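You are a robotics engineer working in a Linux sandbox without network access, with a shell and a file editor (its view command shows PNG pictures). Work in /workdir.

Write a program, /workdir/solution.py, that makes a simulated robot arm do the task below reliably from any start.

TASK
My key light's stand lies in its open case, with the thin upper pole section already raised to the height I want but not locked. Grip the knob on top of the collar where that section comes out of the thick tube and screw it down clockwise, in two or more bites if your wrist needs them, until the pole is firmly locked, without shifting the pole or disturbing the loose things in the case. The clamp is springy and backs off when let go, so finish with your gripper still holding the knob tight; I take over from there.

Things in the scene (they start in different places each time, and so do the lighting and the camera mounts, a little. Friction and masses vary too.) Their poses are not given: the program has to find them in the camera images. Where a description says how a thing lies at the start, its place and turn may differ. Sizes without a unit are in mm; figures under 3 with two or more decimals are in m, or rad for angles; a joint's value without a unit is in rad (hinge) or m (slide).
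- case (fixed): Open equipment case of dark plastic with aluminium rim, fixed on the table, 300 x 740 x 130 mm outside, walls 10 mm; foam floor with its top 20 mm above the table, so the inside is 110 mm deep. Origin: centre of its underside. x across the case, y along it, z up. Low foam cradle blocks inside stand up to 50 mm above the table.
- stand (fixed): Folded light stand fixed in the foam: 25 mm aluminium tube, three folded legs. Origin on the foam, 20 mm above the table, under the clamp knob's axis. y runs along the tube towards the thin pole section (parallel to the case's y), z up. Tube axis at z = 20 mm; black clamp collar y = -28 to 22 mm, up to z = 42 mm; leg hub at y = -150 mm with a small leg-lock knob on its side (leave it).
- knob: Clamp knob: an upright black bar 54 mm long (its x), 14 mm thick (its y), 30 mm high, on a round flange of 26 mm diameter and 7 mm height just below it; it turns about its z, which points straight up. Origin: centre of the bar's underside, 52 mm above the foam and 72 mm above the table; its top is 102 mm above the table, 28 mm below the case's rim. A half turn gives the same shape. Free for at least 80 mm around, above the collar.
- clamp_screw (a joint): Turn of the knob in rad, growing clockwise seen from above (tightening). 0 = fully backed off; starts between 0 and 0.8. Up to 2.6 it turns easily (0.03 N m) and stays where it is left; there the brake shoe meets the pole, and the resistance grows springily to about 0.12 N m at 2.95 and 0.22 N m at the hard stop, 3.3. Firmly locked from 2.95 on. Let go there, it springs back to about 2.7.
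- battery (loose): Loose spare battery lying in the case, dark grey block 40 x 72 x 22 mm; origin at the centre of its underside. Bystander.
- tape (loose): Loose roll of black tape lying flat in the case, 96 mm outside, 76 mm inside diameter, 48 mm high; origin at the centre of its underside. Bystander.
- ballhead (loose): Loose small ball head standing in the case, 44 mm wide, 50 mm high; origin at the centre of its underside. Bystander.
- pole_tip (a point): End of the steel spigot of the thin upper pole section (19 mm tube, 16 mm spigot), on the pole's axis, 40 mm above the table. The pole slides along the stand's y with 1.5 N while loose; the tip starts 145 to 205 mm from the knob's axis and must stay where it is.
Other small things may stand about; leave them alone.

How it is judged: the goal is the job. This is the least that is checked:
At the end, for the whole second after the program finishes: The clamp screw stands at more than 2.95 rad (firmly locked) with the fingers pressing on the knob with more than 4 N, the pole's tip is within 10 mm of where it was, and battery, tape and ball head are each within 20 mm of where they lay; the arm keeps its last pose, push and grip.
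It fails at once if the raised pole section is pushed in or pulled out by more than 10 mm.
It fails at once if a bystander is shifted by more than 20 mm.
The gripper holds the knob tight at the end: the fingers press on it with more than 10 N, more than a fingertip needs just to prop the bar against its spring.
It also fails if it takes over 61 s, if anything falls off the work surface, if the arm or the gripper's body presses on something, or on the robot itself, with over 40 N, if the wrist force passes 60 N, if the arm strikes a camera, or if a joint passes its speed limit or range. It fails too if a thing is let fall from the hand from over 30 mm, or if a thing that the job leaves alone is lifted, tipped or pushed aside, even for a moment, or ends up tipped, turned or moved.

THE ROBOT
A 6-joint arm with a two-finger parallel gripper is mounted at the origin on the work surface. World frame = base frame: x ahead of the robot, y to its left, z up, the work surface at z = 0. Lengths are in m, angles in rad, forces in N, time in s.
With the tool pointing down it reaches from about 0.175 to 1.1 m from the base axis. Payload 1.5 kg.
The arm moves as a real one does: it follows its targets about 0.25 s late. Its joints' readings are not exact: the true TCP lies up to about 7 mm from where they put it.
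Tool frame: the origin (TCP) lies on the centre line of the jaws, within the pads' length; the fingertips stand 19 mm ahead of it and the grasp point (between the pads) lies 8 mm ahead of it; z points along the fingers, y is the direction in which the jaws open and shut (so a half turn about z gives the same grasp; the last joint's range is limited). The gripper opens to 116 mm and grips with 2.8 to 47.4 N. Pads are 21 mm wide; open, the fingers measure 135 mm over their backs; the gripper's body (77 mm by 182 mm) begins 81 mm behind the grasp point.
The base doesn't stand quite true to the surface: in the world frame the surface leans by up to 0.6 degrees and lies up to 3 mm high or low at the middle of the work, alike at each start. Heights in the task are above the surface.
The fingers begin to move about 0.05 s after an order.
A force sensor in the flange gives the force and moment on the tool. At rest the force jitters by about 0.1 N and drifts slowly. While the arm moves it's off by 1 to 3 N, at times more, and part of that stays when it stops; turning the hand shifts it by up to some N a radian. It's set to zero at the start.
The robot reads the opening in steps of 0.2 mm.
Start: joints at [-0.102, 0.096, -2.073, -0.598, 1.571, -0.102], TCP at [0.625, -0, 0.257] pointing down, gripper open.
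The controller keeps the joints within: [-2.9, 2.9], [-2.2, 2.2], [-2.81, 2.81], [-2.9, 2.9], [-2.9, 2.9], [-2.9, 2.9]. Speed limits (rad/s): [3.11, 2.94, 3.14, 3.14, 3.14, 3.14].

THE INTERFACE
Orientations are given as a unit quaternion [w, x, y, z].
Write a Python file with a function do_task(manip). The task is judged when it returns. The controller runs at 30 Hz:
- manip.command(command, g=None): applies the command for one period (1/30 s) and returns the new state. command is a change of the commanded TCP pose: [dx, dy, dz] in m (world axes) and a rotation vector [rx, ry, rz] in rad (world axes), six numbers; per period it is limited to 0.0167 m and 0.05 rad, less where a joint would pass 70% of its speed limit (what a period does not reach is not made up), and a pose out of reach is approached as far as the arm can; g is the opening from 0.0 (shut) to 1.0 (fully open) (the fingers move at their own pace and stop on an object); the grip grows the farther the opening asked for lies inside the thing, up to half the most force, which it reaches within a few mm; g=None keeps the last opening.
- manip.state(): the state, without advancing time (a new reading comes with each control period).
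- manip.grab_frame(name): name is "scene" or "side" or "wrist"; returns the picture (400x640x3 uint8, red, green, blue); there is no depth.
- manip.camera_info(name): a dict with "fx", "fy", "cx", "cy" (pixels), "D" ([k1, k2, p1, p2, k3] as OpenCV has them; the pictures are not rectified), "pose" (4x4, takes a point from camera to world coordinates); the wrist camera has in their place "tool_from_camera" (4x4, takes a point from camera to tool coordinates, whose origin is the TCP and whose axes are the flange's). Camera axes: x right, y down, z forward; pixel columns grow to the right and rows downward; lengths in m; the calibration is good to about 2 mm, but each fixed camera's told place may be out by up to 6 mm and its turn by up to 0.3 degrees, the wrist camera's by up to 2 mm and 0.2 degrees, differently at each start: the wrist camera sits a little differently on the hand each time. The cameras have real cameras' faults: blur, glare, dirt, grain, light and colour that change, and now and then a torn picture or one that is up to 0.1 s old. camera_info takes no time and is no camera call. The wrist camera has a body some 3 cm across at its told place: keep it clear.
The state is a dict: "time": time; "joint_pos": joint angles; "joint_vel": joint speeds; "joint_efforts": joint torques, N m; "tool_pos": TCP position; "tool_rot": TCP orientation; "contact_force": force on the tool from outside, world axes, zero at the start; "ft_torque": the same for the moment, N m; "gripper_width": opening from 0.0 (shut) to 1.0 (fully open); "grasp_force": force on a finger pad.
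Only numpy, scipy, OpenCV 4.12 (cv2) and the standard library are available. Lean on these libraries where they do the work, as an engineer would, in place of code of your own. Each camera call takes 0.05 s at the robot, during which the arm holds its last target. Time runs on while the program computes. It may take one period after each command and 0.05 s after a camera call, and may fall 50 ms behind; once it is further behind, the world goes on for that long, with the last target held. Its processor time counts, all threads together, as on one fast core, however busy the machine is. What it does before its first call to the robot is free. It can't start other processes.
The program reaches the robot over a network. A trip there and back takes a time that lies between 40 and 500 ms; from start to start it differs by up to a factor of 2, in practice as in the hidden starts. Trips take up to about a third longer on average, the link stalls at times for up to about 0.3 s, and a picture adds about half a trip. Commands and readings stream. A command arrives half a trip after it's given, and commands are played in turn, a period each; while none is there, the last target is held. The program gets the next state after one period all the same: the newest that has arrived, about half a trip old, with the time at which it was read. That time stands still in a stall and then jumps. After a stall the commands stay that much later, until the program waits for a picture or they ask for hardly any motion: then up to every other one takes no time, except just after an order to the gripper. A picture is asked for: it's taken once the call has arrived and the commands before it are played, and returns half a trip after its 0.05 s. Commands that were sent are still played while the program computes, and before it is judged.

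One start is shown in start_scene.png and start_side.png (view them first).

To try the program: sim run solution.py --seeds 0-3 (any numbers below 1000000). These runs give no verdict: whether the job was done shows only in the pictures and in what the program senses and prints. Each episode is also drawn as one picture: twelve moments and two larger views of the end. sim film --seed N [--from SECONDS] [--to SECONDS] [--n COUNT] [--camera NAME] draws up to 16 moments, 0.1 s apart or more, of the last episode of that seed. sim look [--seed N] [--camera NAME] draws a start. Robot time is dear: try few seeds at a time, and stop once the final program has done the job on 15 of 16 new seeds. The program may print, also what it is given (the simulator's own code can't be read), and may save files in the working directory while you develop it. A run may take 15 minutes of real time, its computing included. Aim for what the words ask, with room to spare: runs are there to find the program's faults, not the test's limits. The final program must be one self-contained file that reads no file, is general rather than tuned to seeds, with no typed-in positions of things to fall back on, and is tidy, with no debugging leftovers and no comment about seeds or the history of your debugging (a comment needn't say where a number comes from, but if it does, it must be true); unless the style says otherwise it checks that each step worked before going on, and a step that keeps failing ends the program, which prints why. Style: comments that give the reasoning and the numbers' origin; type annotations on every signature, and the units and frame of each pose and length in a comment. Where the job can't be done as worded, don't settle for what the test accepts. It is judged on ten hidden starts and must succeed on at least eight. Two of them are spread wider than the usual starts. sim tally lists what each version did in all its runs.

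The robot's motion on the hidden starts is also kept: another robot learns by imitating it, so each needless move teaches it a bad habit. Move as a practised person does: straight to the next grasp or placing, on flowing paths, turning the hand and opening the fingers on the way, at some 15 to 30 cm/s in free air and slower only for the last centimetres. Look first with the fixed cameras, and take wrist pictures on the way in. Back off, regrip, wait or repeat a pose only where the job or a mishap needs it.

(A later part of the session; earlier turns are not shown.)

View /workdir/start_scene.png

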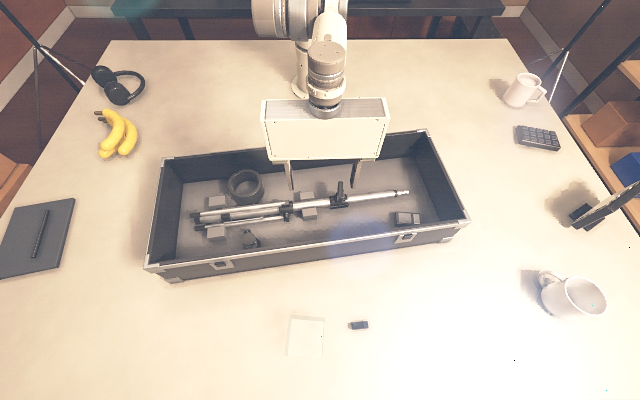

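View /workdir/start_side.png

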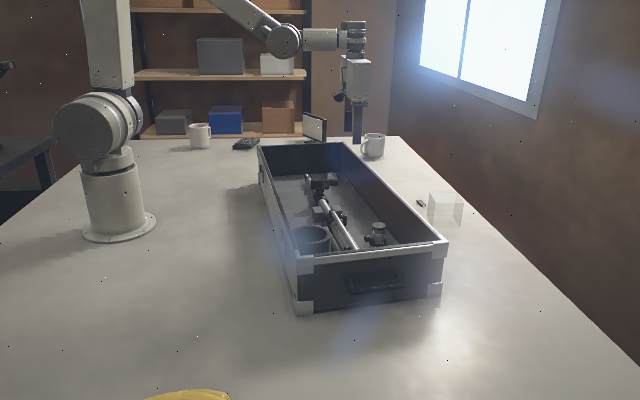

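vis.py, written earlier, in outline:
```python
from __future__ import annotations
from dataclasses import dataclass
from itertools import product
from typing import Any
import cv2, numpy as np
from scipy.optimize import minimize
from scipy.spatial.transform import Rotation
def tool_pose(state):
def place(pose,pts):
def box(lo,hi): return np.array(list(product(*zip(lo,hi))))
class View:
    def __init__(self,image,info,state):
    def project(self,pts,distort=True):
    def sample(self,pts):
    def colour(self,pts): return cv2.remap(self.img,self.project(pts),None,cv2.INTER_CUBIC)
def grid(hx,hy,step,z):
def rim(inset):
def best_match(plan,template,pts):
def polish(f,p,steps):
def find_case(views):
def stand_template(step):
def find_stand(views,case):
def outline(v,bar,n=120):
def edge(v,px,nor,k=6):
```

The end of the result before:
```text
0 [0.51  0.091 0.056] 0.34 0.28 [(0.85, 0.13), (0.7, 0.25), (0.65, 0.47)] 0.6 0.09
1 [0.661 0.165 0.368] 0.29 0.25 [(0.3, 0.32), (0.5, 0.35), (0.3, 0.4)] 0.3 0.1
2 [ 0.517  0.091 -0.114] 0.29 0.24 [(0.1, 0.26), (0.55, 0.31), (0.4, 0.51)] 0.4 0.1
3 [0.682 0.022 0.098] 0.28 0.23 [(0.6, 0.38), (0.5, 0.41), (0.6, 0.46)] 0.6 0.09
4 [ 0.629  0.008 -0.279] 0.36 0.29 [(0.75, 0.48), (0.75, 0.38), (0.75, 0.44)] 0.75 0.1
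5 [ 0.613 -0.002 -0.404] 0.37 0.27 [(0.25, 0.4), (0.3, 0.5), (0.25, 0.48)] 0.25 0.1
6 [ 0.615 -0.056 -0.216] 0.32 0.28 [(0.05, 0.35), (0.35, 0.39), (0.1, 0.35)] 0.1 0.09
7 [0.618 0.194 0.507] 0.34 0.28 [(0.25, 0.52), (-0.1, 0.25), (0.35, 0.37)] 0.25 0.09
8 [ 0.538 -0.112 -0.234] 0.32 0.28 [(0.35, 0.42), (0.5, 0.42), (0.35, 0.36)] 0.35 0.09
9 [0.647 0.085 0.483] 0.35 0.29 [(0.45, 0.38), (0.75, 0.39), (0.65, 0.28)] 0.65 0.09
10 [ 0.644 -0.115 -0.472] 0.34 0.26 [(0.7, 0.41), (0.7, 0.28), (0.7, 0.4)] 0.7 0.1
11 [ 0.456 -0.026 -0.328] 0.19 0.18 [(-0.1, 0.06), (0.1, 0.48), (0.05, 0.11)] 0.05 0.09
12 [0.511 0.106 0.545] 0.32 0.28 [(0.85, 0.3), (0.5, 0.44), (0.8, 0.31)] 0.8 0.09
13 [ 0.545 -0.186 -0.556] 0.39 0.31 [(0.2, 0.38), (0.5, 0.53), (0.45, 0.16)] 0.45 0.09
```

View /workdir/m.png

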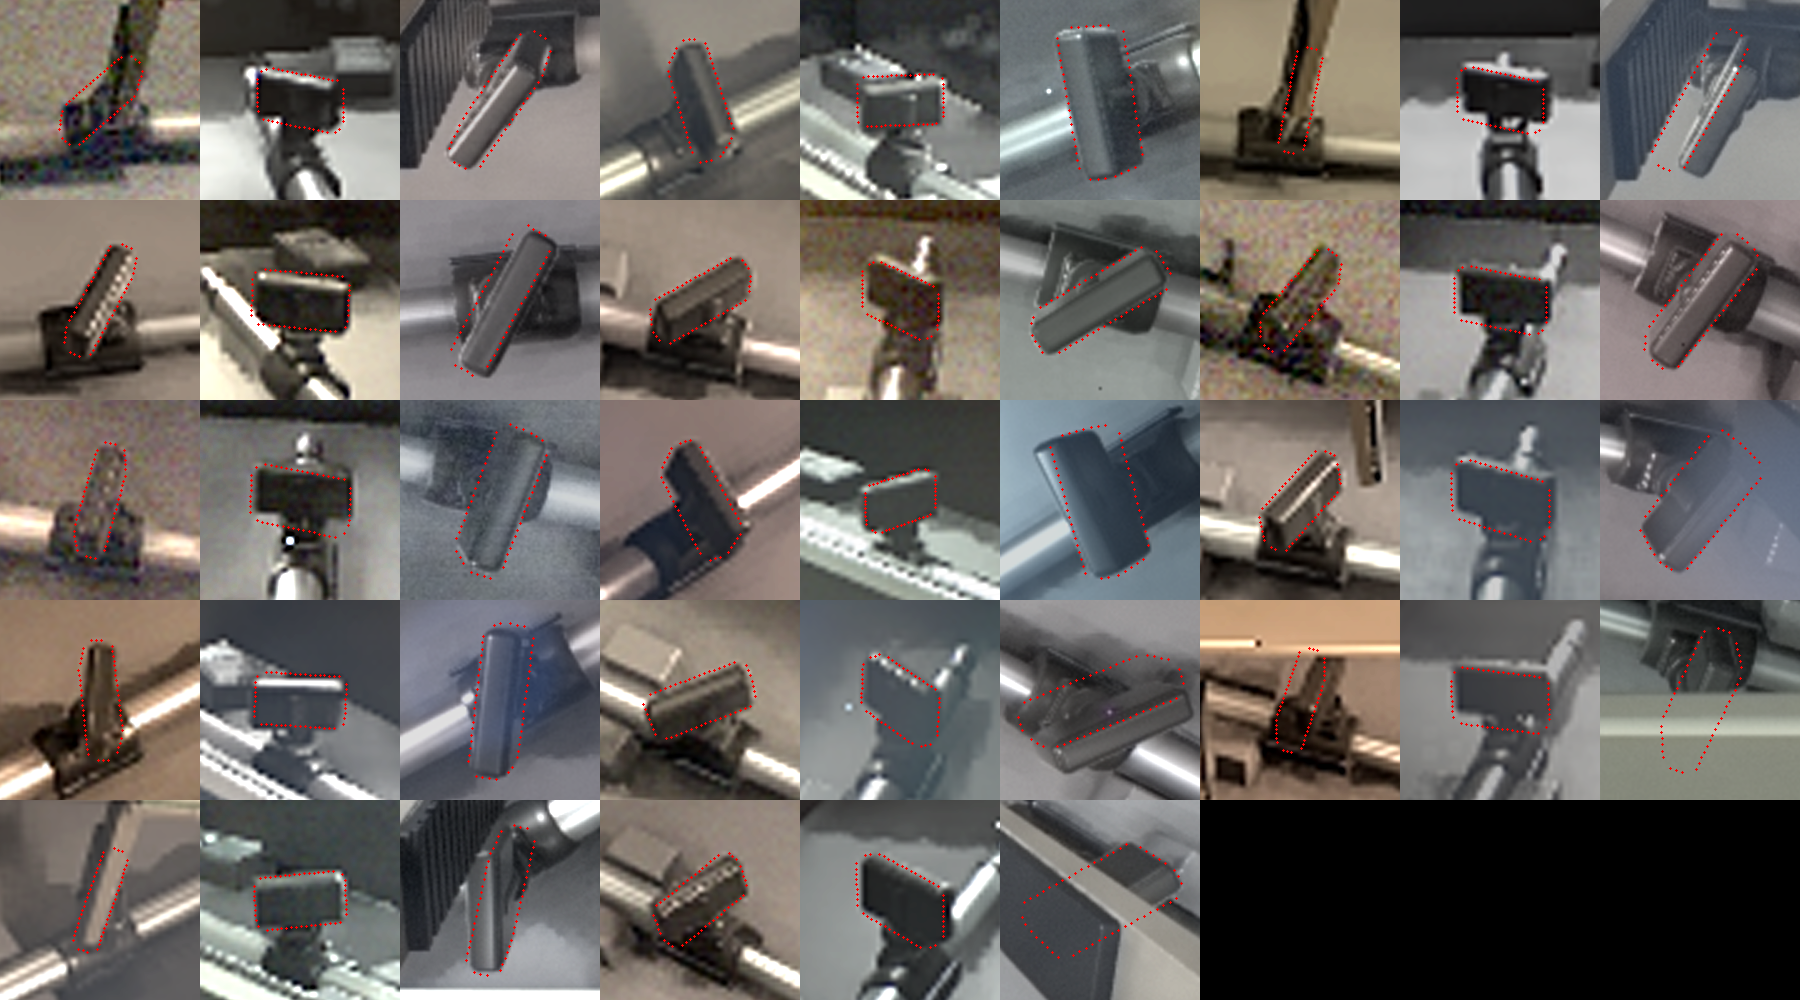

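```bash
cd /workdir; cat > rec.py <<'E'

# ---- development recorder
import pickle as _p, time as _t, os as _o
class _Rec:
    def __init__(s,m): s.m=m; s.log=[]; s.frames=[]
    def command(s,c,g=None):
        st=s.m.command(c,g); s.log.append((np.array(c),g,st)); return st
    def state(s): return s.m.state()
    def camera_info(s,n): return s.m.camera_info(n)
    def grab_frame(s,n):
        b=s.m.state(); im=s.m.grab_frame(n); s.frames.append((n,im,s.m.camera_info(n),s.m.state(),len(s.log),b)); return im
_inner=do_task
def do_task(manip):
    r=_Rec(manip)
    try: _inner(r)
    finally:
        k=f'{int(_t.time()*1000)}_{_o.getpid()}'
        _p.dump(dict(log=r.log,frames=r.frames),open(f'/workdir/data/run_{k}.pkl','wb')); print('FILE',k)
E
cat > go.sh <<'E'
#!/bin/bash
# go.sh seeds tag files...
seeds=$1; tag=$2; shift 2
cat "$@" rec.py > dev.py
sim run dev.py --seeds $seeds > log.txt; cat log.txt
python3 - $tag <<'P'
import re,os,sys
for s,k in re.findall(r'seed (\d+): (?:(?!\nseed \d).)*?FILE (\S+)',open('log.txt').read(),re.S):
    os.rename(f'data/run_{k}.pkl',f'data/{sys.argv[1]}{s}.pkl')
P
E
chmod +x go.sh
cat > proto.py <<'E'
def yaw_of(s): R=tool_pose(s); return np.arctan2(R[1,0],R[0,0])
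class Arm:
    def __init__(s,m):
        s.m=m; s.st=m.state(); s.p=np.r_[s.st['tool_pos'],yaw_of(s.st)]
    def step(s,p,g=None):
        d=p-s.p; s.st=s.m.command([*d[:3],0,0,d[3]],g); s.p=p.copy()
        if np.linalg.norm(s.st['contact_force'])>35: s.m.command([0]*6,.4); raise RuntimeError('force')
    def glide(s,p,g=None,v=.25,w=1.4):
        p0=s.p.copy(); d=p-p0; T=max(np.linalg.norm(d[:3])/v*1.57,abs(d[3])/w*1.57,.4); n=int(np.ceil(T*30))
        for i in range(1,n+1): s.step(p0+d*(1-np.cos(np.pi*i/n))/2,g)
    def hold(s,n,g=None):
        for i in range(n): s.step(s.p,g)
    def look(s,n):
        im=s.m.grab_frame(n); s.st=s.m.state(); return View(im,s.m.camera_info(n),s.st)
def do_task(m):
    a=Arm(m); v=[a.look(n) for n in('scene','side','wrist')]
    c,_=find_case(v[:2]); p,_,_=find_stand([v[0],v[2]],c); p[2]=c[2]+np.pi*round((p[2]-c[2])/np.pi)
    S=np.arange(-.1,.95,.05); s0=S[sum(scan(w,p,p[2]-S,.012,.001)[0] for w in v).argmax()]
    az=np.arctan2(p[1],p[0]); q=lambda y:az-.11-y
    y=p[2]-s0
    if q(y+np.pi)>-2.8: y+=np.pi
    print('plan',p,s0,y,q(y))
    a.glide(np.array([p[0],p[1],.15,y]),.5); a.hold(6)
    w=a.look('wrist'); a.hold(10); w=a.look('wrist')
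    sc,pts=scan(w,p,p[2]-S,.015,.001); i=sc.argmax()
    f=lambda b: edge(w,*outline(w,b))[0]
    b,s=polish(f,np.array([*pts[i][:2],p[2]-S[i],BAR_TOP]),(.001,.001,.03,.003)); print('bar',b,s,p[2]-b[2],'cmd-meas',a.p[:3]-a.st['tool_pos'],a.st['joint_pos'])
    y2=b[2]+np.pi*round((y-b[2])/np.pi); s0=p[2]-b[2]
    a.glide(np.array([b[0],b[1],.102,y2]),None,.1); a.hold(15); a.look('wrist'); a.hold(40,0.)
    turn=min(3.2-s0,2.8-a.st['joint_pos'][5])
    a.glide(a.p-(0,0,0,turn),None,w=1.0); a.hold(20); a.look('wrist')
    for d in ((.001,0,0,0),(-.001,0,0,0),(0,.001,0,0),(0,-.001,0,0)):
        a.glide(a.p+d); a.hold(12)
E
./go.sh 3,9 a vis.py proto.py
```

```text
seed 3: stopped at 9.28 s: the program stopped with an error, or used up its computing time (9.28 s, 0.47 s of it while the program computed)
  peaks (forces smoothed over 0.04 s; joint_speed as a share of its limit): {'wrist_N': 33.95, 'joint_speed': 0.43}
  printed:
    Traceback (most recent call last):
      File "/workdir/dev.py", line 167, in do_task
        try: _inner(r)
             ~~~~~~^^^
      File "/workdir/dev.py", line 150, in do_task
        a.glide(a.p-(0,0,0,turn),None,w=1.0); a.hold(20); a.look('wrist')
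        ~~~~~~~^^^^^^^^^^^^^^^^^^^^^^^^^^^^^
      File "/workdir/dev.py", line 129, in glide
        for i in range(1,n+1): s.step(p0+d*(1-np.cos(np.pi*i/n))/2,g)
                               ~~~~~~^^^^^^^^^^^^^^^^^^^^^^^^^^^^^^^^
      File "/workdir/dev.py", line 126, in step
        if np.linalg.norm(s.st['contact_force'])>35: s.m.command([0]*6,.4); raise RuntimeError('force')
                                                                            ^^^^^^^^^^^^^^^^^^^^^^^^^^^
    RuntimeError: force
    plan [0.68230242 0.02245446 0.11293505] 0.6000000000000001 2.654527707745469 -2.731629743402423
    bar [ 0.68314111  0.02221594 -0.49142552  0.09330797] 0.6939486265182495 0.6043605743921292 cmd-meas [-4.25976956e-04  3.51248662e-05 -7.89593336e-04] [-0.06088888  0.36541827 -2.00923363 -0.80380226  1.57080838 -2.71538866]
    FILE 1799217465822_6719
seed 9: stopped at 8.93 s: the program stopped with an error, or used up its computing time (8.93 s, 0.42 s of it while the program computed)
  peaks (forces smoothed over 0.04 s; joint_speed as a share of its limit): {'wrist_N': 43.05, 'joint_speed': 0.3}
  printed:
    Traceback (most recent call last):
      File "/workdir/dev.py", line 167, in do_task
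        try: _inner(r)
             ~~~~~~^^^
      File "/workdir/dev.py", line 150, in do_task
        a.glide(a.p-(0,0,0,turn),None,w=1.0); a.hold(20); a.look('wrist')
        ~~~~~~~^^^^^^^^^^^^^^^^^^^^^^^^^^^^^
      File "/workdir/dev.py", line 129, in glide
        for i in range(1,n+1): s.step(p0+d*(1-np.cos(np.pi*i/n))/2,g)
                               ~~~~~~^^^^^^^^^^^^^^^^^^^^^^^^^^^^^^^^
      File "/workdir/dev.py", line 126, in step
        if np.linalg.norm(s.st['contact_force'])>35: s.m.command([0]*6,.4); raise RuntimeError('force')
                                                                            ^^^^^^^^^^^^^^^^^^^^^^^^^^^
    RuntimeError: force
    plan [0.64716746 0.08478119 0.48274226] 0.65 -0.16725774085448208 0.18751941925492416
    bar [ 0.64919494  0.07851714 -0.13504842  0.1013381 ] 0.5073846578598022 0.6177906811651976 cmd-meas [-3.29365046e-04  8.15791672e-05 -7.45820050e-04] [ 0.03202866  0.31623775 -2.08138653 -0.82654023  1.570802    0.19932482]
    FILE 1799217465863_6720
seed 3 drawn, picture: /workdir/pics/film_16_3.png
seed 9 drawn, picture: /workdir/pics/film_16_9.png
2 run
```

```bash
cd /workdir; cat > dump.py <<'E'
import pickle,sys,numpy as np
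from vis import *
np.set_printoptions(precision=2,suppress=True,linewidth=200,floatmode='fixed')
d=pickle.load(open(f'data/{sys.argv[1]}.pkl','rb')); st=int(sys.argv[2]); a=int(sys.argv[3]) if len(sys.argv)>3 else 0
p=np.r_[d['frames'][0][3]['tool_pos'],0]
for i,(c,g,s) in enumerate(d['log']):
    p+=c[[0,1,2,5]]
    T=tool_pose(s)
    if i%st==0 and i>=a: print(i,'%.2f'%s['time'],'cmd',p[:3]*1000,'%.2f'%p[3],'err',(s['tool_pos']-p[:3])*1000,'q6 %.3f'%s['joint_pos'][5],'F',s['contact_force'],'Ft',s['contact_force']@T[:3,:2],'Mz %.3f'%s['ft_torque'][2],'w %.1f g %.1f'%(s['gripper_width']*116,s['grasp_force']))
print([(f[0],f[4],f[5]['time'],f[3]['time']) for f in d['frames']])
E
python3 dump.py a3 3 60;python3 dump.py a9 3 30
python3 - <<'E'
import pickle,cv2,numpy as np
cv2.imwrite('m.png',np.hstack([np.vstack([f[1] for f in pickle.load(open(f'data/a{n}.pkl','rb'))['frames'][4:6]]) for n in (3,9)])[...,::-1])
E
```

View /workdir/m.png

```text
60 3.32 cmd [668.73  17.18 175.07] 2.03 err [-15.51  -7.31  24.06] q6 -1.499 F [-2.04 -0.83  0.21] Ft [-1.13 -1.88] Mz 0.036 w 57.9 g 0.0
63 3.42 cmd [671.20  18.14 170.50] 2.14 err [-14.78  -7.04  22.71] q6 -1.644 F [-3.57  0.08  0.07] Ft [ 0.05 -3.57] Mz 0.028 w 57.9 g 0.0
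66 3.51 cmd [673.48  19.03 166.29] 2.25 err [-14.64  -7.00  22.44] q6 -1.753 F [-3.26 -0.12  0.48] Ft [ 0.22 -3.25] Mz 0.018 w 57.9 g 0.0
69 3.61 cmd [675.55  19.83 162.48] 2.34 err [-13.88  -6.71  21.01] q6 -1.881 F [-3.49 -0.54 -0.16] Ft [ 0.28 -3.52] Mz 0.030 w 57.9 g 0.0
72 3.70 cmd [677.36  20.54 159.12] 2.43 err [-13.20  -6.46  19.76] q6 -1.994 F [-2.91 -0.68 -0.17] Ft [ 0.35 -2.97] Mz 0.033 w 57.9 g 0.0
75 3.82 cmd [678.92  21.14 156.24] 2.50 err [-11.77  -5.91  17.08] q6 -2.130 F [-2.15 -0.75  0.37] Ft [ 0.34 -2.25] Mz 0.037 w 57.9 g 0.0
78 3.88 cmd [680.20  21.64 153.88] 2.56 err [-11.64  -5.86  16.81] q6 -2.193 F [-3.52 -1.04 -0.29] Ft [ 0.95 -3.54] Mz 0.043 w 57.9 g 0.0
81 4.01 cmd [681.18  22.02 152.07] 2.60 err [-9.64 -5.09 13.11] q6 -2.328 F [-3.04 -1.98  0.32] Ft [ 0.40 -3.60] Mz 0.036 w 57.9 g 0.0
84 4.12 cmd [681.86  22.28 150.81] 2.63 err [-8.04 -4.47 10.12] q6 -2.431 F [-3.09 -1.73 -0.12] Ft [ 0.98 -3.40] Mz 0.031 w 57.9 g 0.0
87 4.21 cmd [682.23  22.43 150.13] 2.65 err [-6.99 -4.07  8.16] q6 -2.496 F [-2.53 -1.51 -0.06] Ft [ 0.93 -2.80] Mz 0.031 w 57.9 g 0.0
90 4.33 cmd [682.30  22.45 150.00] 2.65 err [-5.38 -3.44  5.14] q6 -2.572 F [-3.30 -2.24 -0.60] Ft [ 1.32 -3.77] Mz 0.034 w 57.9 g 0.0
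93 4.42 cmd [682.30  22.45 150.00] 2.65 err [-4.32 -3.03  3.17] q6 -2.620 F [-3.36 -1.74 -0.03] Ft [ 1.84 -3.31] Mz 0.037 w 57.9 g 0.0
96 4.83 cmd [682.30  22.45 150.00] 2.65 err [-0.40 -0.89  0.80] q6 -2.708 F [-3.54 -1.76 -0.11] Ft [ 2.27 -3.23] Mz 0.029 w 57.9 g 0.0
99 4.93 cmd [682.30  22.45 150.00] 2.65 err [ 0.02 -0.40  0.83] q6 -2.712 F [-3.46 -2.08 -0.40] Ft [ 2.07 -3.46] Mz 0.030 w 57.9 g 0.0
102 5.01 cmd [682.30  22.45 150.00] 2.65 err [ 0.15 -0.20  0.80] q6 -2.714 F [-3.57 -2.23 -0.36] Ft [ 2.11 -3.65] Mz 0.027 w 57.9 g 0.0
105 5.12 cmd [682.30  22.45 150.00] 2.65 err [ 0.27 -0.07  0.77] q6 -2.715 F [-3.14 -2.03 -0.34] Ft [ 1.83 -3.27] Mz 0.045 w 57.9 g 0.0
108 5.62 cmd [682.34  22.44 148.01] 2.65 err [ 0.41 -0.02  2.78] q6 -2.715 F [-3.29 -2.12 -0.60] Ft [ 1.91 -3.41] Mz 0.026 w 57.9 g 0.0
111 5.69 cmd [682.43  22.42 142.38] 2.65 err [ 0.31 -0.00  8.41] q6 -2.715 F [-3.44 -2.14 -0.64] Ft [ 2.03 -3.50] Mz 0.030 w 57.9 g 0.0
114 5.83 cmd [682.58  22.38 134.04] 2.65 err [ 0.18  0.04 16.75] q6 -2.715 F [-3.24 -1.87 -0.46] Ft [ 1.99 -3.17] Mz 0.033 w 57.9 g 0.0
117 5.90 cmd [682.75  22.33 124.36] 2.65 err [ 0.12  0.08 26.31] q6 -2.715 F [-3.67 -1.90 -0.32] Ft [ 2.35 -3.40] Mz 0.030 w 57.9 g 0.0
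120 6.04 cmd [682.91  22.28 114.96] 2.65 err [ 0.78  0.08 33.58] q6 -2.715 F [-3.56 -2.23  0.29] Ft [ 2.10 -3.63] Mz 0.033 w 57.9 g 0.0
123 6.14 cmd [683.05  22.24 107.38] 2.65 err [ 1.69  0.05 36.99] q6 -2.715 F [-3.22 -2.42 -0.04] Ft [ 1.72 -3.65] Mz 0.025 w 57.9 g 0.0
126 6.24 cmd [683.12  22.22 102.89] 2.65 err [ 2.73  0.01 35.71] q6 -2.715 F [-3.77 -2.03  0.57] Ft [ 2.38 -3.55] Mz 0.044 w 57.9 g 0.0
129 6.32 cmd [683.14  22.22 102.00] 2.65 err [ 3.72 -0.05 31.62] q6 -2.715 F [-3.16 -1.86  0.09] Ft [ 1.92 -3.12] Mz 0.029 w 57.9 g 0.0
132 6.43 cmd [683.14  22.22 102.00] 2.65 err [ 3.01 -0.00 21.26] q6 -2.714 F [-2.85 -2.31 -0.30] Ft [ 1.43 -3.37] Mz 0.042 w 57.9 g 0.0
135 6.54 cmd [683.14  22.22 102.00] 2.65 err [ 1.24  0.10 11.62] q6 -2.713 F [-3.43 -1.99 -0.42] Ft [ 2.09 -3.37] Mz 0.029 w 57.9 g 0.0
138 6.63 cmd [683.14  22.22 102.00] 2.65 err [0.51 0.14 6.16] q6 -2.712 F [-2.59 -1.30 -0.12] Ft [ 1.67 -2.36] Mz 0.019 w 57.9 g 0.0
141 6.73 cmd [683.14  22.22 102.00] 2.65 err [0.48 0.15 3.33] q6 -2.712 F [-2.90 -1.86 -0.10] Ft [ 1.68 -3.00] Mz 0.021 w 57.9 g 0.0
144 7.15 cmd [683.14  22.22 102.00] 2.65 err [0.60 0.14 1.25] q6 -2.711 F [-3.04 -2.19 -0.21] Ft [ 1.65 -3.37] Mz 0.036 w 57.9 g 0.0
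147 7.24 cmd [683.14  22.22 102.00] 2.65 err [0.54 0.14 1.08] q6 -2.711 F [-3.01 -2.23 -0.07] Ft [ 1.60 -3.39] Mz 0.033 w 57.9 g 0.0
150 7.32 cmd [683.14  22.22 102.00] 2.65 err [0.52 0.14 0.98] q6 -2.711 F [-3.36 -2.14 -0.18] Ft [ 1.96 -3.47] Mz 0.026 w 57.9 g 0.0
153 7.46 cmd [683.14  22.22 102.00] 2.65 err [0.48 0.15 0.88] q6 -2.711 F [-3.46 -2.30 -0.20] Ft [ 1.97 -3.66] Mz 0.036 w 53.6 g 0.0
156 7.56 cmd [683.14  22.22 102.00] 2.65 err [0.47 0.15 0.85] q6 -2.711 F [-3.28 -2.21 -0.12] Ft [ 1.85 -3.50] Mz 0.032 w 41.6 g 0.0
159 7.63 cmd [683.14  22.22 102.00] 2.65 err [0.46 0.15 0.83] q6 -2.711 F [-2.92 -2.25 -0.20] Ft [ 1.51 -3.37] Mz 0.041 w 31.9 g 0.0
162 7.76 cmd [683.14  22.22 102.00] 2.65 err [ 0.15 -1.01  0.68] q6 -2.711 F [-19.29 -12.87  10.69] Ft [ 10.92 -20.50] Mz 0.006 w 15.8 g 7.8
165 7.86 cmd [683.14  22.22 102.00] 2.65 err [-0.19 -1.74  0.58] q6 -2.711 F [-20.11 -13.40  23.36] Ft [ 11.34 -21.48] Mz 0.001 w 13.9 g 23.6
168 7.97 cmd [683.14  22.22 102.00] 2.65 err [-0.20 -1.74  0.57] q6 -2.711 F [-19.80 -13.44  23.27] Ft [ 11.05 -21.37] Mz -0.002 w 13.9 g 23.6
171 8.07 cmd [683.14  22.22 102.00] 2.65 err [-0.20 -1.74  0.58] q6 -2.711 F [-19.86 -13.47  23.19] Ft [ 11.09 -21.42] Mz 0.002 w 13.9 g 23.6
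174 8.17 cmd [683.14  22.22 102.00] 2.65 err [-0.20 -1.74  0.57] q6 -2.711 F [-19.97 -13.38  23.03] Ft [ 11.23 -21.39] Mz -0.003 w 13.9 g 23.6
177 8.24 cmd [683.14  22.22 102.00] 2.65 err [-0.20 -1.74  0.57] q6 -2.711 F [-20.00 -13.53  23.07] Ft [ 11.19 -21.54] Mz -0.004 w 13.9 g 23.6
180 8.35 cmd [683.14  22.22 102.00] 2.65 err [-0.19 -1.74  0.57] q6 -2.711 F [-19.83 -13.51  23.05] Ft [ 11.05 -21.44] Mz -0.007 w 13.9 g 23.6
183 8.45 cmd [683.14  22.22 102.00] 2.65 err [-0.20 -1.74  0.58] q6 -2.711 F [-20.03 -13.44  23.11] Ft [ 11.25 -21.48] Mz 0.005 w 13.9 g 23.6
186 8.54 cmd [683.14  22.22 102.00] 2.65 err [-0.20 -1.74  0.57] q6 -2.711 F [-20.10 -13.65  23.34] Ft [ 11.22 -21.70] Mz 0.001 w 13.9 g 23.6
189 8.64 cmd [683.14  22.22 102.00] 2.63 err [-0.20 -1.74  0.57] q6 -2.711 F [-20.28 -13.54  23.32] Ft [ 11.43 -21.68] Mz 0.010 w 13.9 g 23.6
192 8.77 cmd [683.14  22.22 102.00] 2.62 err [-0.20 -1.74  0.57] q6 -2.711 F [-19.92 -13.58  23.19] Ft [ 11.09 -21.55] Mz -0.003 w 13.9 g 23.6
195 8.84 cmd [683.14  22.22 102.00] 2.59 err [-0.20 -1.74  0.58] q6 -2.710 F [-20.10 -13.49  23.02] Ft [ 11.27 -21.56] Mz 0.040 w 13.9 g 23.6
198 8.94 cmd [683.14  22.22 102.00] 2.56 err [-0.20 -1.74  0.57] q6 -2.706 F [-19.91 -13.54  23.27] Ft [ 10.99 -21.57] Mz 0.035 w 13.9 g 23.6
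201 9.06 cmd [683.14  22.22 102.00] 2.52 err [-0.21 -1.76  0.57] q6 -2.695 F [-20.60 -13.75  23.59] Ft [ 11.24 -22.21] Mz 0.046 w 13.9 g 23.6
204 9.15 cmd [683.14  22.22 102.00] 2.47 err [-0.21 -1.78  0.57] q6 -2.680 F [-21.16 -14.71  24.34] Ft [ 10.91 -23.50] Mz 0.054 w 13.9 g 23.6
[('scene', 0, 0.0, 0.2333), ('side', 0, 0.2333, 0.5417), ('wrist', 0, 0.5417, 0.8917), ('wrist', 96, 4.4833, 4.7917), ('wrist', 106, 5.125, 5.4667), ('wrist', 144, 6.8083, 7.125)]
30 2.44 cmd [647.16  84.78 149.99] -0.17 err [ -5.56 -29.99  38.82] q6 0.096 F [ 0.47 -0.11 -0.13] Ft [0.48 0.05] Mz 0.014 w 57.9 g 0.0
33 2.96 cmd [647.16  84.78 149.99] -0.17 err [-1.06 -1.41  1.43] q6 0.195 F [-0.31 -0.66 -0.04] Ft [-0.20  0.70] Mz 0.010 w 57.9 g 0.0
36 3.04 cmd [647.16  84.78 149.99] -0.17 err [-0.96 -0.99  0.94] q6 0.197 F [-0.15 -0.83  0.07] Ft [-0.01  0.84] Mz 0.013 w 57.9 g 0.0
39 3.15 cmd [647.16  84.78 149.99] -0.17 err [-0.94 -0.65  0.41] q6 0.198 F [-0.30 -0.56 -0.11] Ft [-0.20  0.60] Mz 0.006 w 57.9 g 0.0
42 3.25 cmd [647.16  84.78 149.99] -0.17 err [-0.97 -0.44  0.04] q6 0.199 F [-0.09 -0.61 -0.15] Ft [0.01 0.62] Mz 0.013 w 57.9 g 0.0
45 3.81 cmd [647.25  84.52 148.01] -0.17 err [0.24 0.20 2.69] q6 0.199 F [ 0.18 -0.54 -0.50] Ft [0.27 0.50] Mz 0.015 w 57.9 g 0.0
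48 3.89 cmd [647.48  83.78 142.38] -0.16 err [-0.00  0.94  8.31] q6 0.199 F [-0.15 -0.80 -0.63] Ft [-0.02  0.81] Mz 0.012 w 57.9 g 0.0
51 4.00 cmd [647.84  82.70 134.03] -0.16 err [-0.36  2.03 16.64] q6 0.199 F [-0.01 -0.75 -0.39] Ft [0.12 0.74] Mz 0.005 w 57.9 g 0.0
54 4.09 cmd [648.25  81.43 124.36] -0.15 err [-0.43  3.30 26.31] q6 0.199 F [-0.06 -0.80 -0.29] Ft [0.07 0.80] Mz 0.014 w 57.9 g 0.0
57 4.19 cmd [648.64  80.21 114.95] -0.14 err [-0.35  4.54 34.42] q6 0.199 F [-0.30 -0.15 -0.09] Ft [-0.27  0.20] Mz 0.018 w 57.9 g 0.0
60 4.30 cmd [648.96  79.22 107.38] -0.14 err [ 0.41  5.57 38.19] q6 0.195 F [-0.67 -0.65  0.66] Ft [-0.56  0.75] Mz 0.002 w 57.9 g 0.0
63 4.40 cmd [649.15  78.63 102.88] -0.14 err [ 1.47  6.19 36.83] q6 0.189 F [-0.79 -0.29  0.08] Ft [-0.73  0.41] Mz 0.027 w 57.9 g 0.0
66 4.50 cmd [649.19  78.52 101.99] -0.14 err [ 2.74  6.35 30.61] q6 0.182 F [-0.41 -0.33  0.40] Ft [-0.35  0.39] Mz 0.015 w 57.9 g 0.0
69 4.59 cmd [649.19  78.52 101.99] -0.14 err [ 2.63  5.63 22.95] q6 0.175 F [-0.25 -0.33  0.41] Ft [-0.19  0.36] Mz -0.001 w 57.9 g 0.0
72 4.69 cmd [649.19  78.52 101.99] -0.14 err [ 1.32  3.75 14.11] q6 0.169 F [ 0.02 -1.20 -0.05] Ft [0.19 1.19] Mz 0.019 w 57.9 g 0.0
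75 4.80 cmd [649.19  78.52 101.99] -0.14 err [0.44 1.86 6.95] q6 0.164 F [-0.30 -0.67 -0.24] Ft [-0.21  0.71] Mz 0.012 w 57.9 g 0.0
78 4.90 cmd [649.19  78.52 101.99] -0.14 err [0.38 0.80 3.64] q6 0.161 F [-0.02 -0.26  0.06] Ft [0.02 0.26] Mz 0.010 w 57.9 g 0.0
81 5.41 cmd [649.19  78.52 101.99] -0.14 err [ 0.56 -0.02  1.10] q6 0.157 F [-0.07 -0.69  0.29] Ft [0.02 0.69] Mz 0.017 w 57.9 g 0.0
84 5.51 cmd [649.19  78.52 101.99] -0.14 err [ 0.52 -0.03  0.97] q6 0.157 F [-0.23 -0.41  0.13] Ft [-0.17  0.44] Mz 0.017 w 57.9 g 0.0
87 5.58 cmd [649.19  78.52 101.99] -0.14 err [ 0.51 -0.04  0.92] q6 0.157 F [-0.20 -0.43 -0.05] Ft [-0.14  0.45] Mz 0.011 w 57.9 g 0.0
90 5.72 cmd [649.19  78.52 101.99] -0.14 err [ 0.48 -0.05  0.85] q6 0.157 F [-0.24 -0.40 -0.10] Ft [-0.18  0.43] Mz -0.001 w 55.9 g 0.0
93 5.82 cmd [649.19  78.52 101.99] -0.14 err [ 0.48 -0.05  0.83] q6 0.157 F [-0.22 -0.64  0.10] Ft [-0.13  0.67] Mz 0.021 w 44.8 g 0.0
96 5.91 cmd [649.19  78.52 101.99] -0.14 err [ 0.47 -0.05  0.82] q6 0.157 F [-0.51 -0.58 -0.00] Ft [-0.42  0.64] Mz 0.012 w 33.1 g 0.0
99 6.01 cmd [649.19  78.52 101.99] -0.14 err [ 0.46 -0.05  0.81] q6 0.157 F [-0.25 -0.51  0.02] Ft [-0.18  0.54] Mz 0.019 w 19.9 g 0.0
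102 6.08 cmd [649.19  78.52 101.99] -0.14 err [0.59 1.47 0.85] q6 0.157 F [ 2.68 10.61 -3.67] Ft [  1.23 -10.85] Mz 0.003 w 13.9 g 23.7
105 6.22 cmd [649.19  78.52 101.99] -0.14 err [0.61 1.47 0.83] q6 0.157 F [ 1.35 10.56 -0.74] Ft [ -0.08 -10.64] Mz -0.001 w 13.9 g 23.7
108 6.33 cmd [649.19  78.52 101.99] -0.14 err [0.61 1.48 0.82] q6 0.157 F [ 1.32 10.43 -0.69] Ft [ -0.10 -10.51] Mz 0.003 w 13.9 g 23.7
111 6.39 cmd [649.19  78.52 101.99] -0.14 err [0.61 1.48 0.82] q6 0.157 F [ 1.25 10.58 -0.55] Ft [ -0.18 -10.65] Mz 0.005 w 13.9 g 23.7
114 6.51 cmd [649.19  78.52 101.99] -0.14 err [0.61 1.48 0.83] q6 0.157 F [ 1.45 10.56 -0.75] Ft [  0.02 -10.66] Mz 0.009 w 13.9 g 23.7
117 6.62 cmd [649.19  78.52 101.99] -0.14 err [0.61 1.48 0.82] q6 0.157 F [ 1.47 10.48 -0.74] Ft [  0.05 -10.58] Mz -0.013 w 13.9 g 23.7
120 6.72 cmd [649.19  78.52 101.99] -0.14 err [0.61 1.48 0.83] q6 0.157 F [ 1.19 10.55 -0.88] Ft [ -0.24 -10.61] Mz -0.007 w 13.9 g 23.7
123 6.83 cmd [649.19  78.52 101.99] -0.14 err [0.61 1.48 0.83] q6 0.157 F [ 1.38 10.59 -0.44] Ft [ -0.06 -10.67] Mz -0.001 w 13.9 g 23.7
126 6.93 cmd [649.19  78.52 101.99] -0.15 err [0.61 1.48 0.83] q6 0.157 F [ 1.44 10.52 -0.62] Ft [  0.01 -10.62] Mz 0.006 w 13.9 g 23.7
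129 7.02 cmd [649.19  78.52 101.99] -0.17 err [0.61 1.47 0.83] q6 0.157 F [ 1.50 10.44 -0.70] Ft [  0.08 -10.54] Mz -0.001 w 13.9 g 23.7
132 7.12 cmd [649.19  78.52 101.99] -0.20 err [0.61 1.47 0.83] q6 0.157 F [ 1.44 10.41 -0.75] Ft [  0.02 -10.50] Mz -0.002 w 13.9 g 23.7
135 7.22 cmd [649.19  78.52 101.99] -0.23 err [0.61 1.48 0.82] q6 0.157 F [ 1.43 10.31 -0.62] Ft [  0.03 -10.41] Mz 0.003 w 13.9 g 23.7
138 7.32 cmd [649.19  78.52 101.99] -0.27 err [0.61 1.46 0.83] q6 0.164 F [ 1.31 10.41 -0.84] Ft [ -0.17 -10.49] Mz 0.035 w 13.9 g 23.7
141 7.43 cmd [649.19  78.52 101.99] -0.32 err [0.61 1.44 0.83] q6 0.179 F [ 1.07  9.76 -0.35] Ft [-0.46 -9.81] Mz 0.060 w 13.9 g 23.7
144 7.53 cmd [649.19  78.52 101.99] -0.37 err [0.60 1.42 0.82] q6 0.198 F [ 0.80  8.89 -0.44] Ft [-0.76 -8.89] Mz 0.061 w 13.9 g 23.7
147 7.61 cmd [649.19  78.52 101.99] -0.43 err [0.60 1.39 0.82] q6 0.219 F [0.28 8.50 0.34] Ft [-1.39 -8.39] Mz 0.061 w 13.9 g 23.7
150 7.72 cmd [649.19  78.52 101.99] -0.50 err [0.59 1.34 0.81] q6 0.255 F [-0.39  7.21  0.96] Ft [-2.04 -6.93] Mz 0.053 w 13.9 g 23.7
153 7.83 cmd [649.19  78.52 101.99] -0.57 err [0.58 1.28 0.81] q6 0.299 F [-1.33  5.60  1.23] Ft [-2.81 -5.03] Mz 0.065 w 13.9 g 23.7
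156 7.92 cmd [649.19  78.52 101.99] -0.65 err [0.57 1.21 0.80] q6 0.343 F [-3.16  4.72  2.01] Ft [-4.49 -3.49] Mz 0.070 w 13.9 g 23.7
159 8.00 cmd [649.19  78.52 101.99] -0.73 err [0.55 1.14 0.79] q6 0.387 F [-4.37  4.33  3.31] Ft [-5.63 -2.51] Mz 0.088 w 13.9 g 23.7
162 8.13 cmd [649.19  78.52 101.99] -0.82 err [0.52 1.02 0.78] q6 0.467 F [-7.30  3.45  5.35] Ft [-8.09 -0.00] Mz 0.077 w 13.9 g 23.7
165 8.22 cmd [649.19  78.52 101.99] -0.91 err [0.46 0.93 0.76] q6 0.528 F [-6.71  2.65  8.39] Ft [-7.17  0.90] Mz 0.099 w 13.9 g 23.7
168 8.32 cmd [649.19  78.52 101.99] -1.00 err [0.42 0.83 0.74] q6 0.591 F [-10.18   1.67  11.09] Ft [-9.49  4.04] Mz 0.100 w 13.9 g 23.7
171 8.42 cmd [649.19  78.52 101.99] -1.10 err [0.38 0.73 0.72] q6 0.663 F [-13.83   1.24  12.96] Ft [-11.86   7.24] Mz 0.112 w 13.9 g 23.7
174 8.52 cmd [649.19  78.52 101.99] -1.19 err [0.30 0.63 0.68] q6 0.741 F [-14.75   0.28  17.60] Ft [-11.32   9.46] Mz 0.103 w 13.9 g 23.7
177 8.63 cmd [649.19  78.52 101.99] -1.29 err [0.23 0.52 0.65] q6 0.838 F [-20.42   0.06  21.03] Ft [-14.09  14.78] Mz 0.134 w 13.9 g 23.8
180 8.72 cmd [649.19  78.52 101.99] -1.39 err [0.16 0.42 0.61] q6 0.918 F [-22.23  -0.96  24.87] Ft [-13.19  17.92] Mz 0.131 w 13.9 g 23.8
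183 8.83 cmd [649.19  78.52 101.99] -1.46 err [0.07 0.33 0.57] q6 1.017 F [-27.55  -2.34  29.34] Ft [-13.09  24.36] Mz 0.139 w 13.9 g 23.9
[('scene', 0, 0.0, 0.3), ('side', 0, 0.3, 0.6917), ('wrist', 0, 0.6917, 1.0333), ('wrist', 33, 2.5083, 2.8833), ('wrist', 43, 3.25, 3.6417), ('wrist', 81, 4.9583, 5.375)]
```

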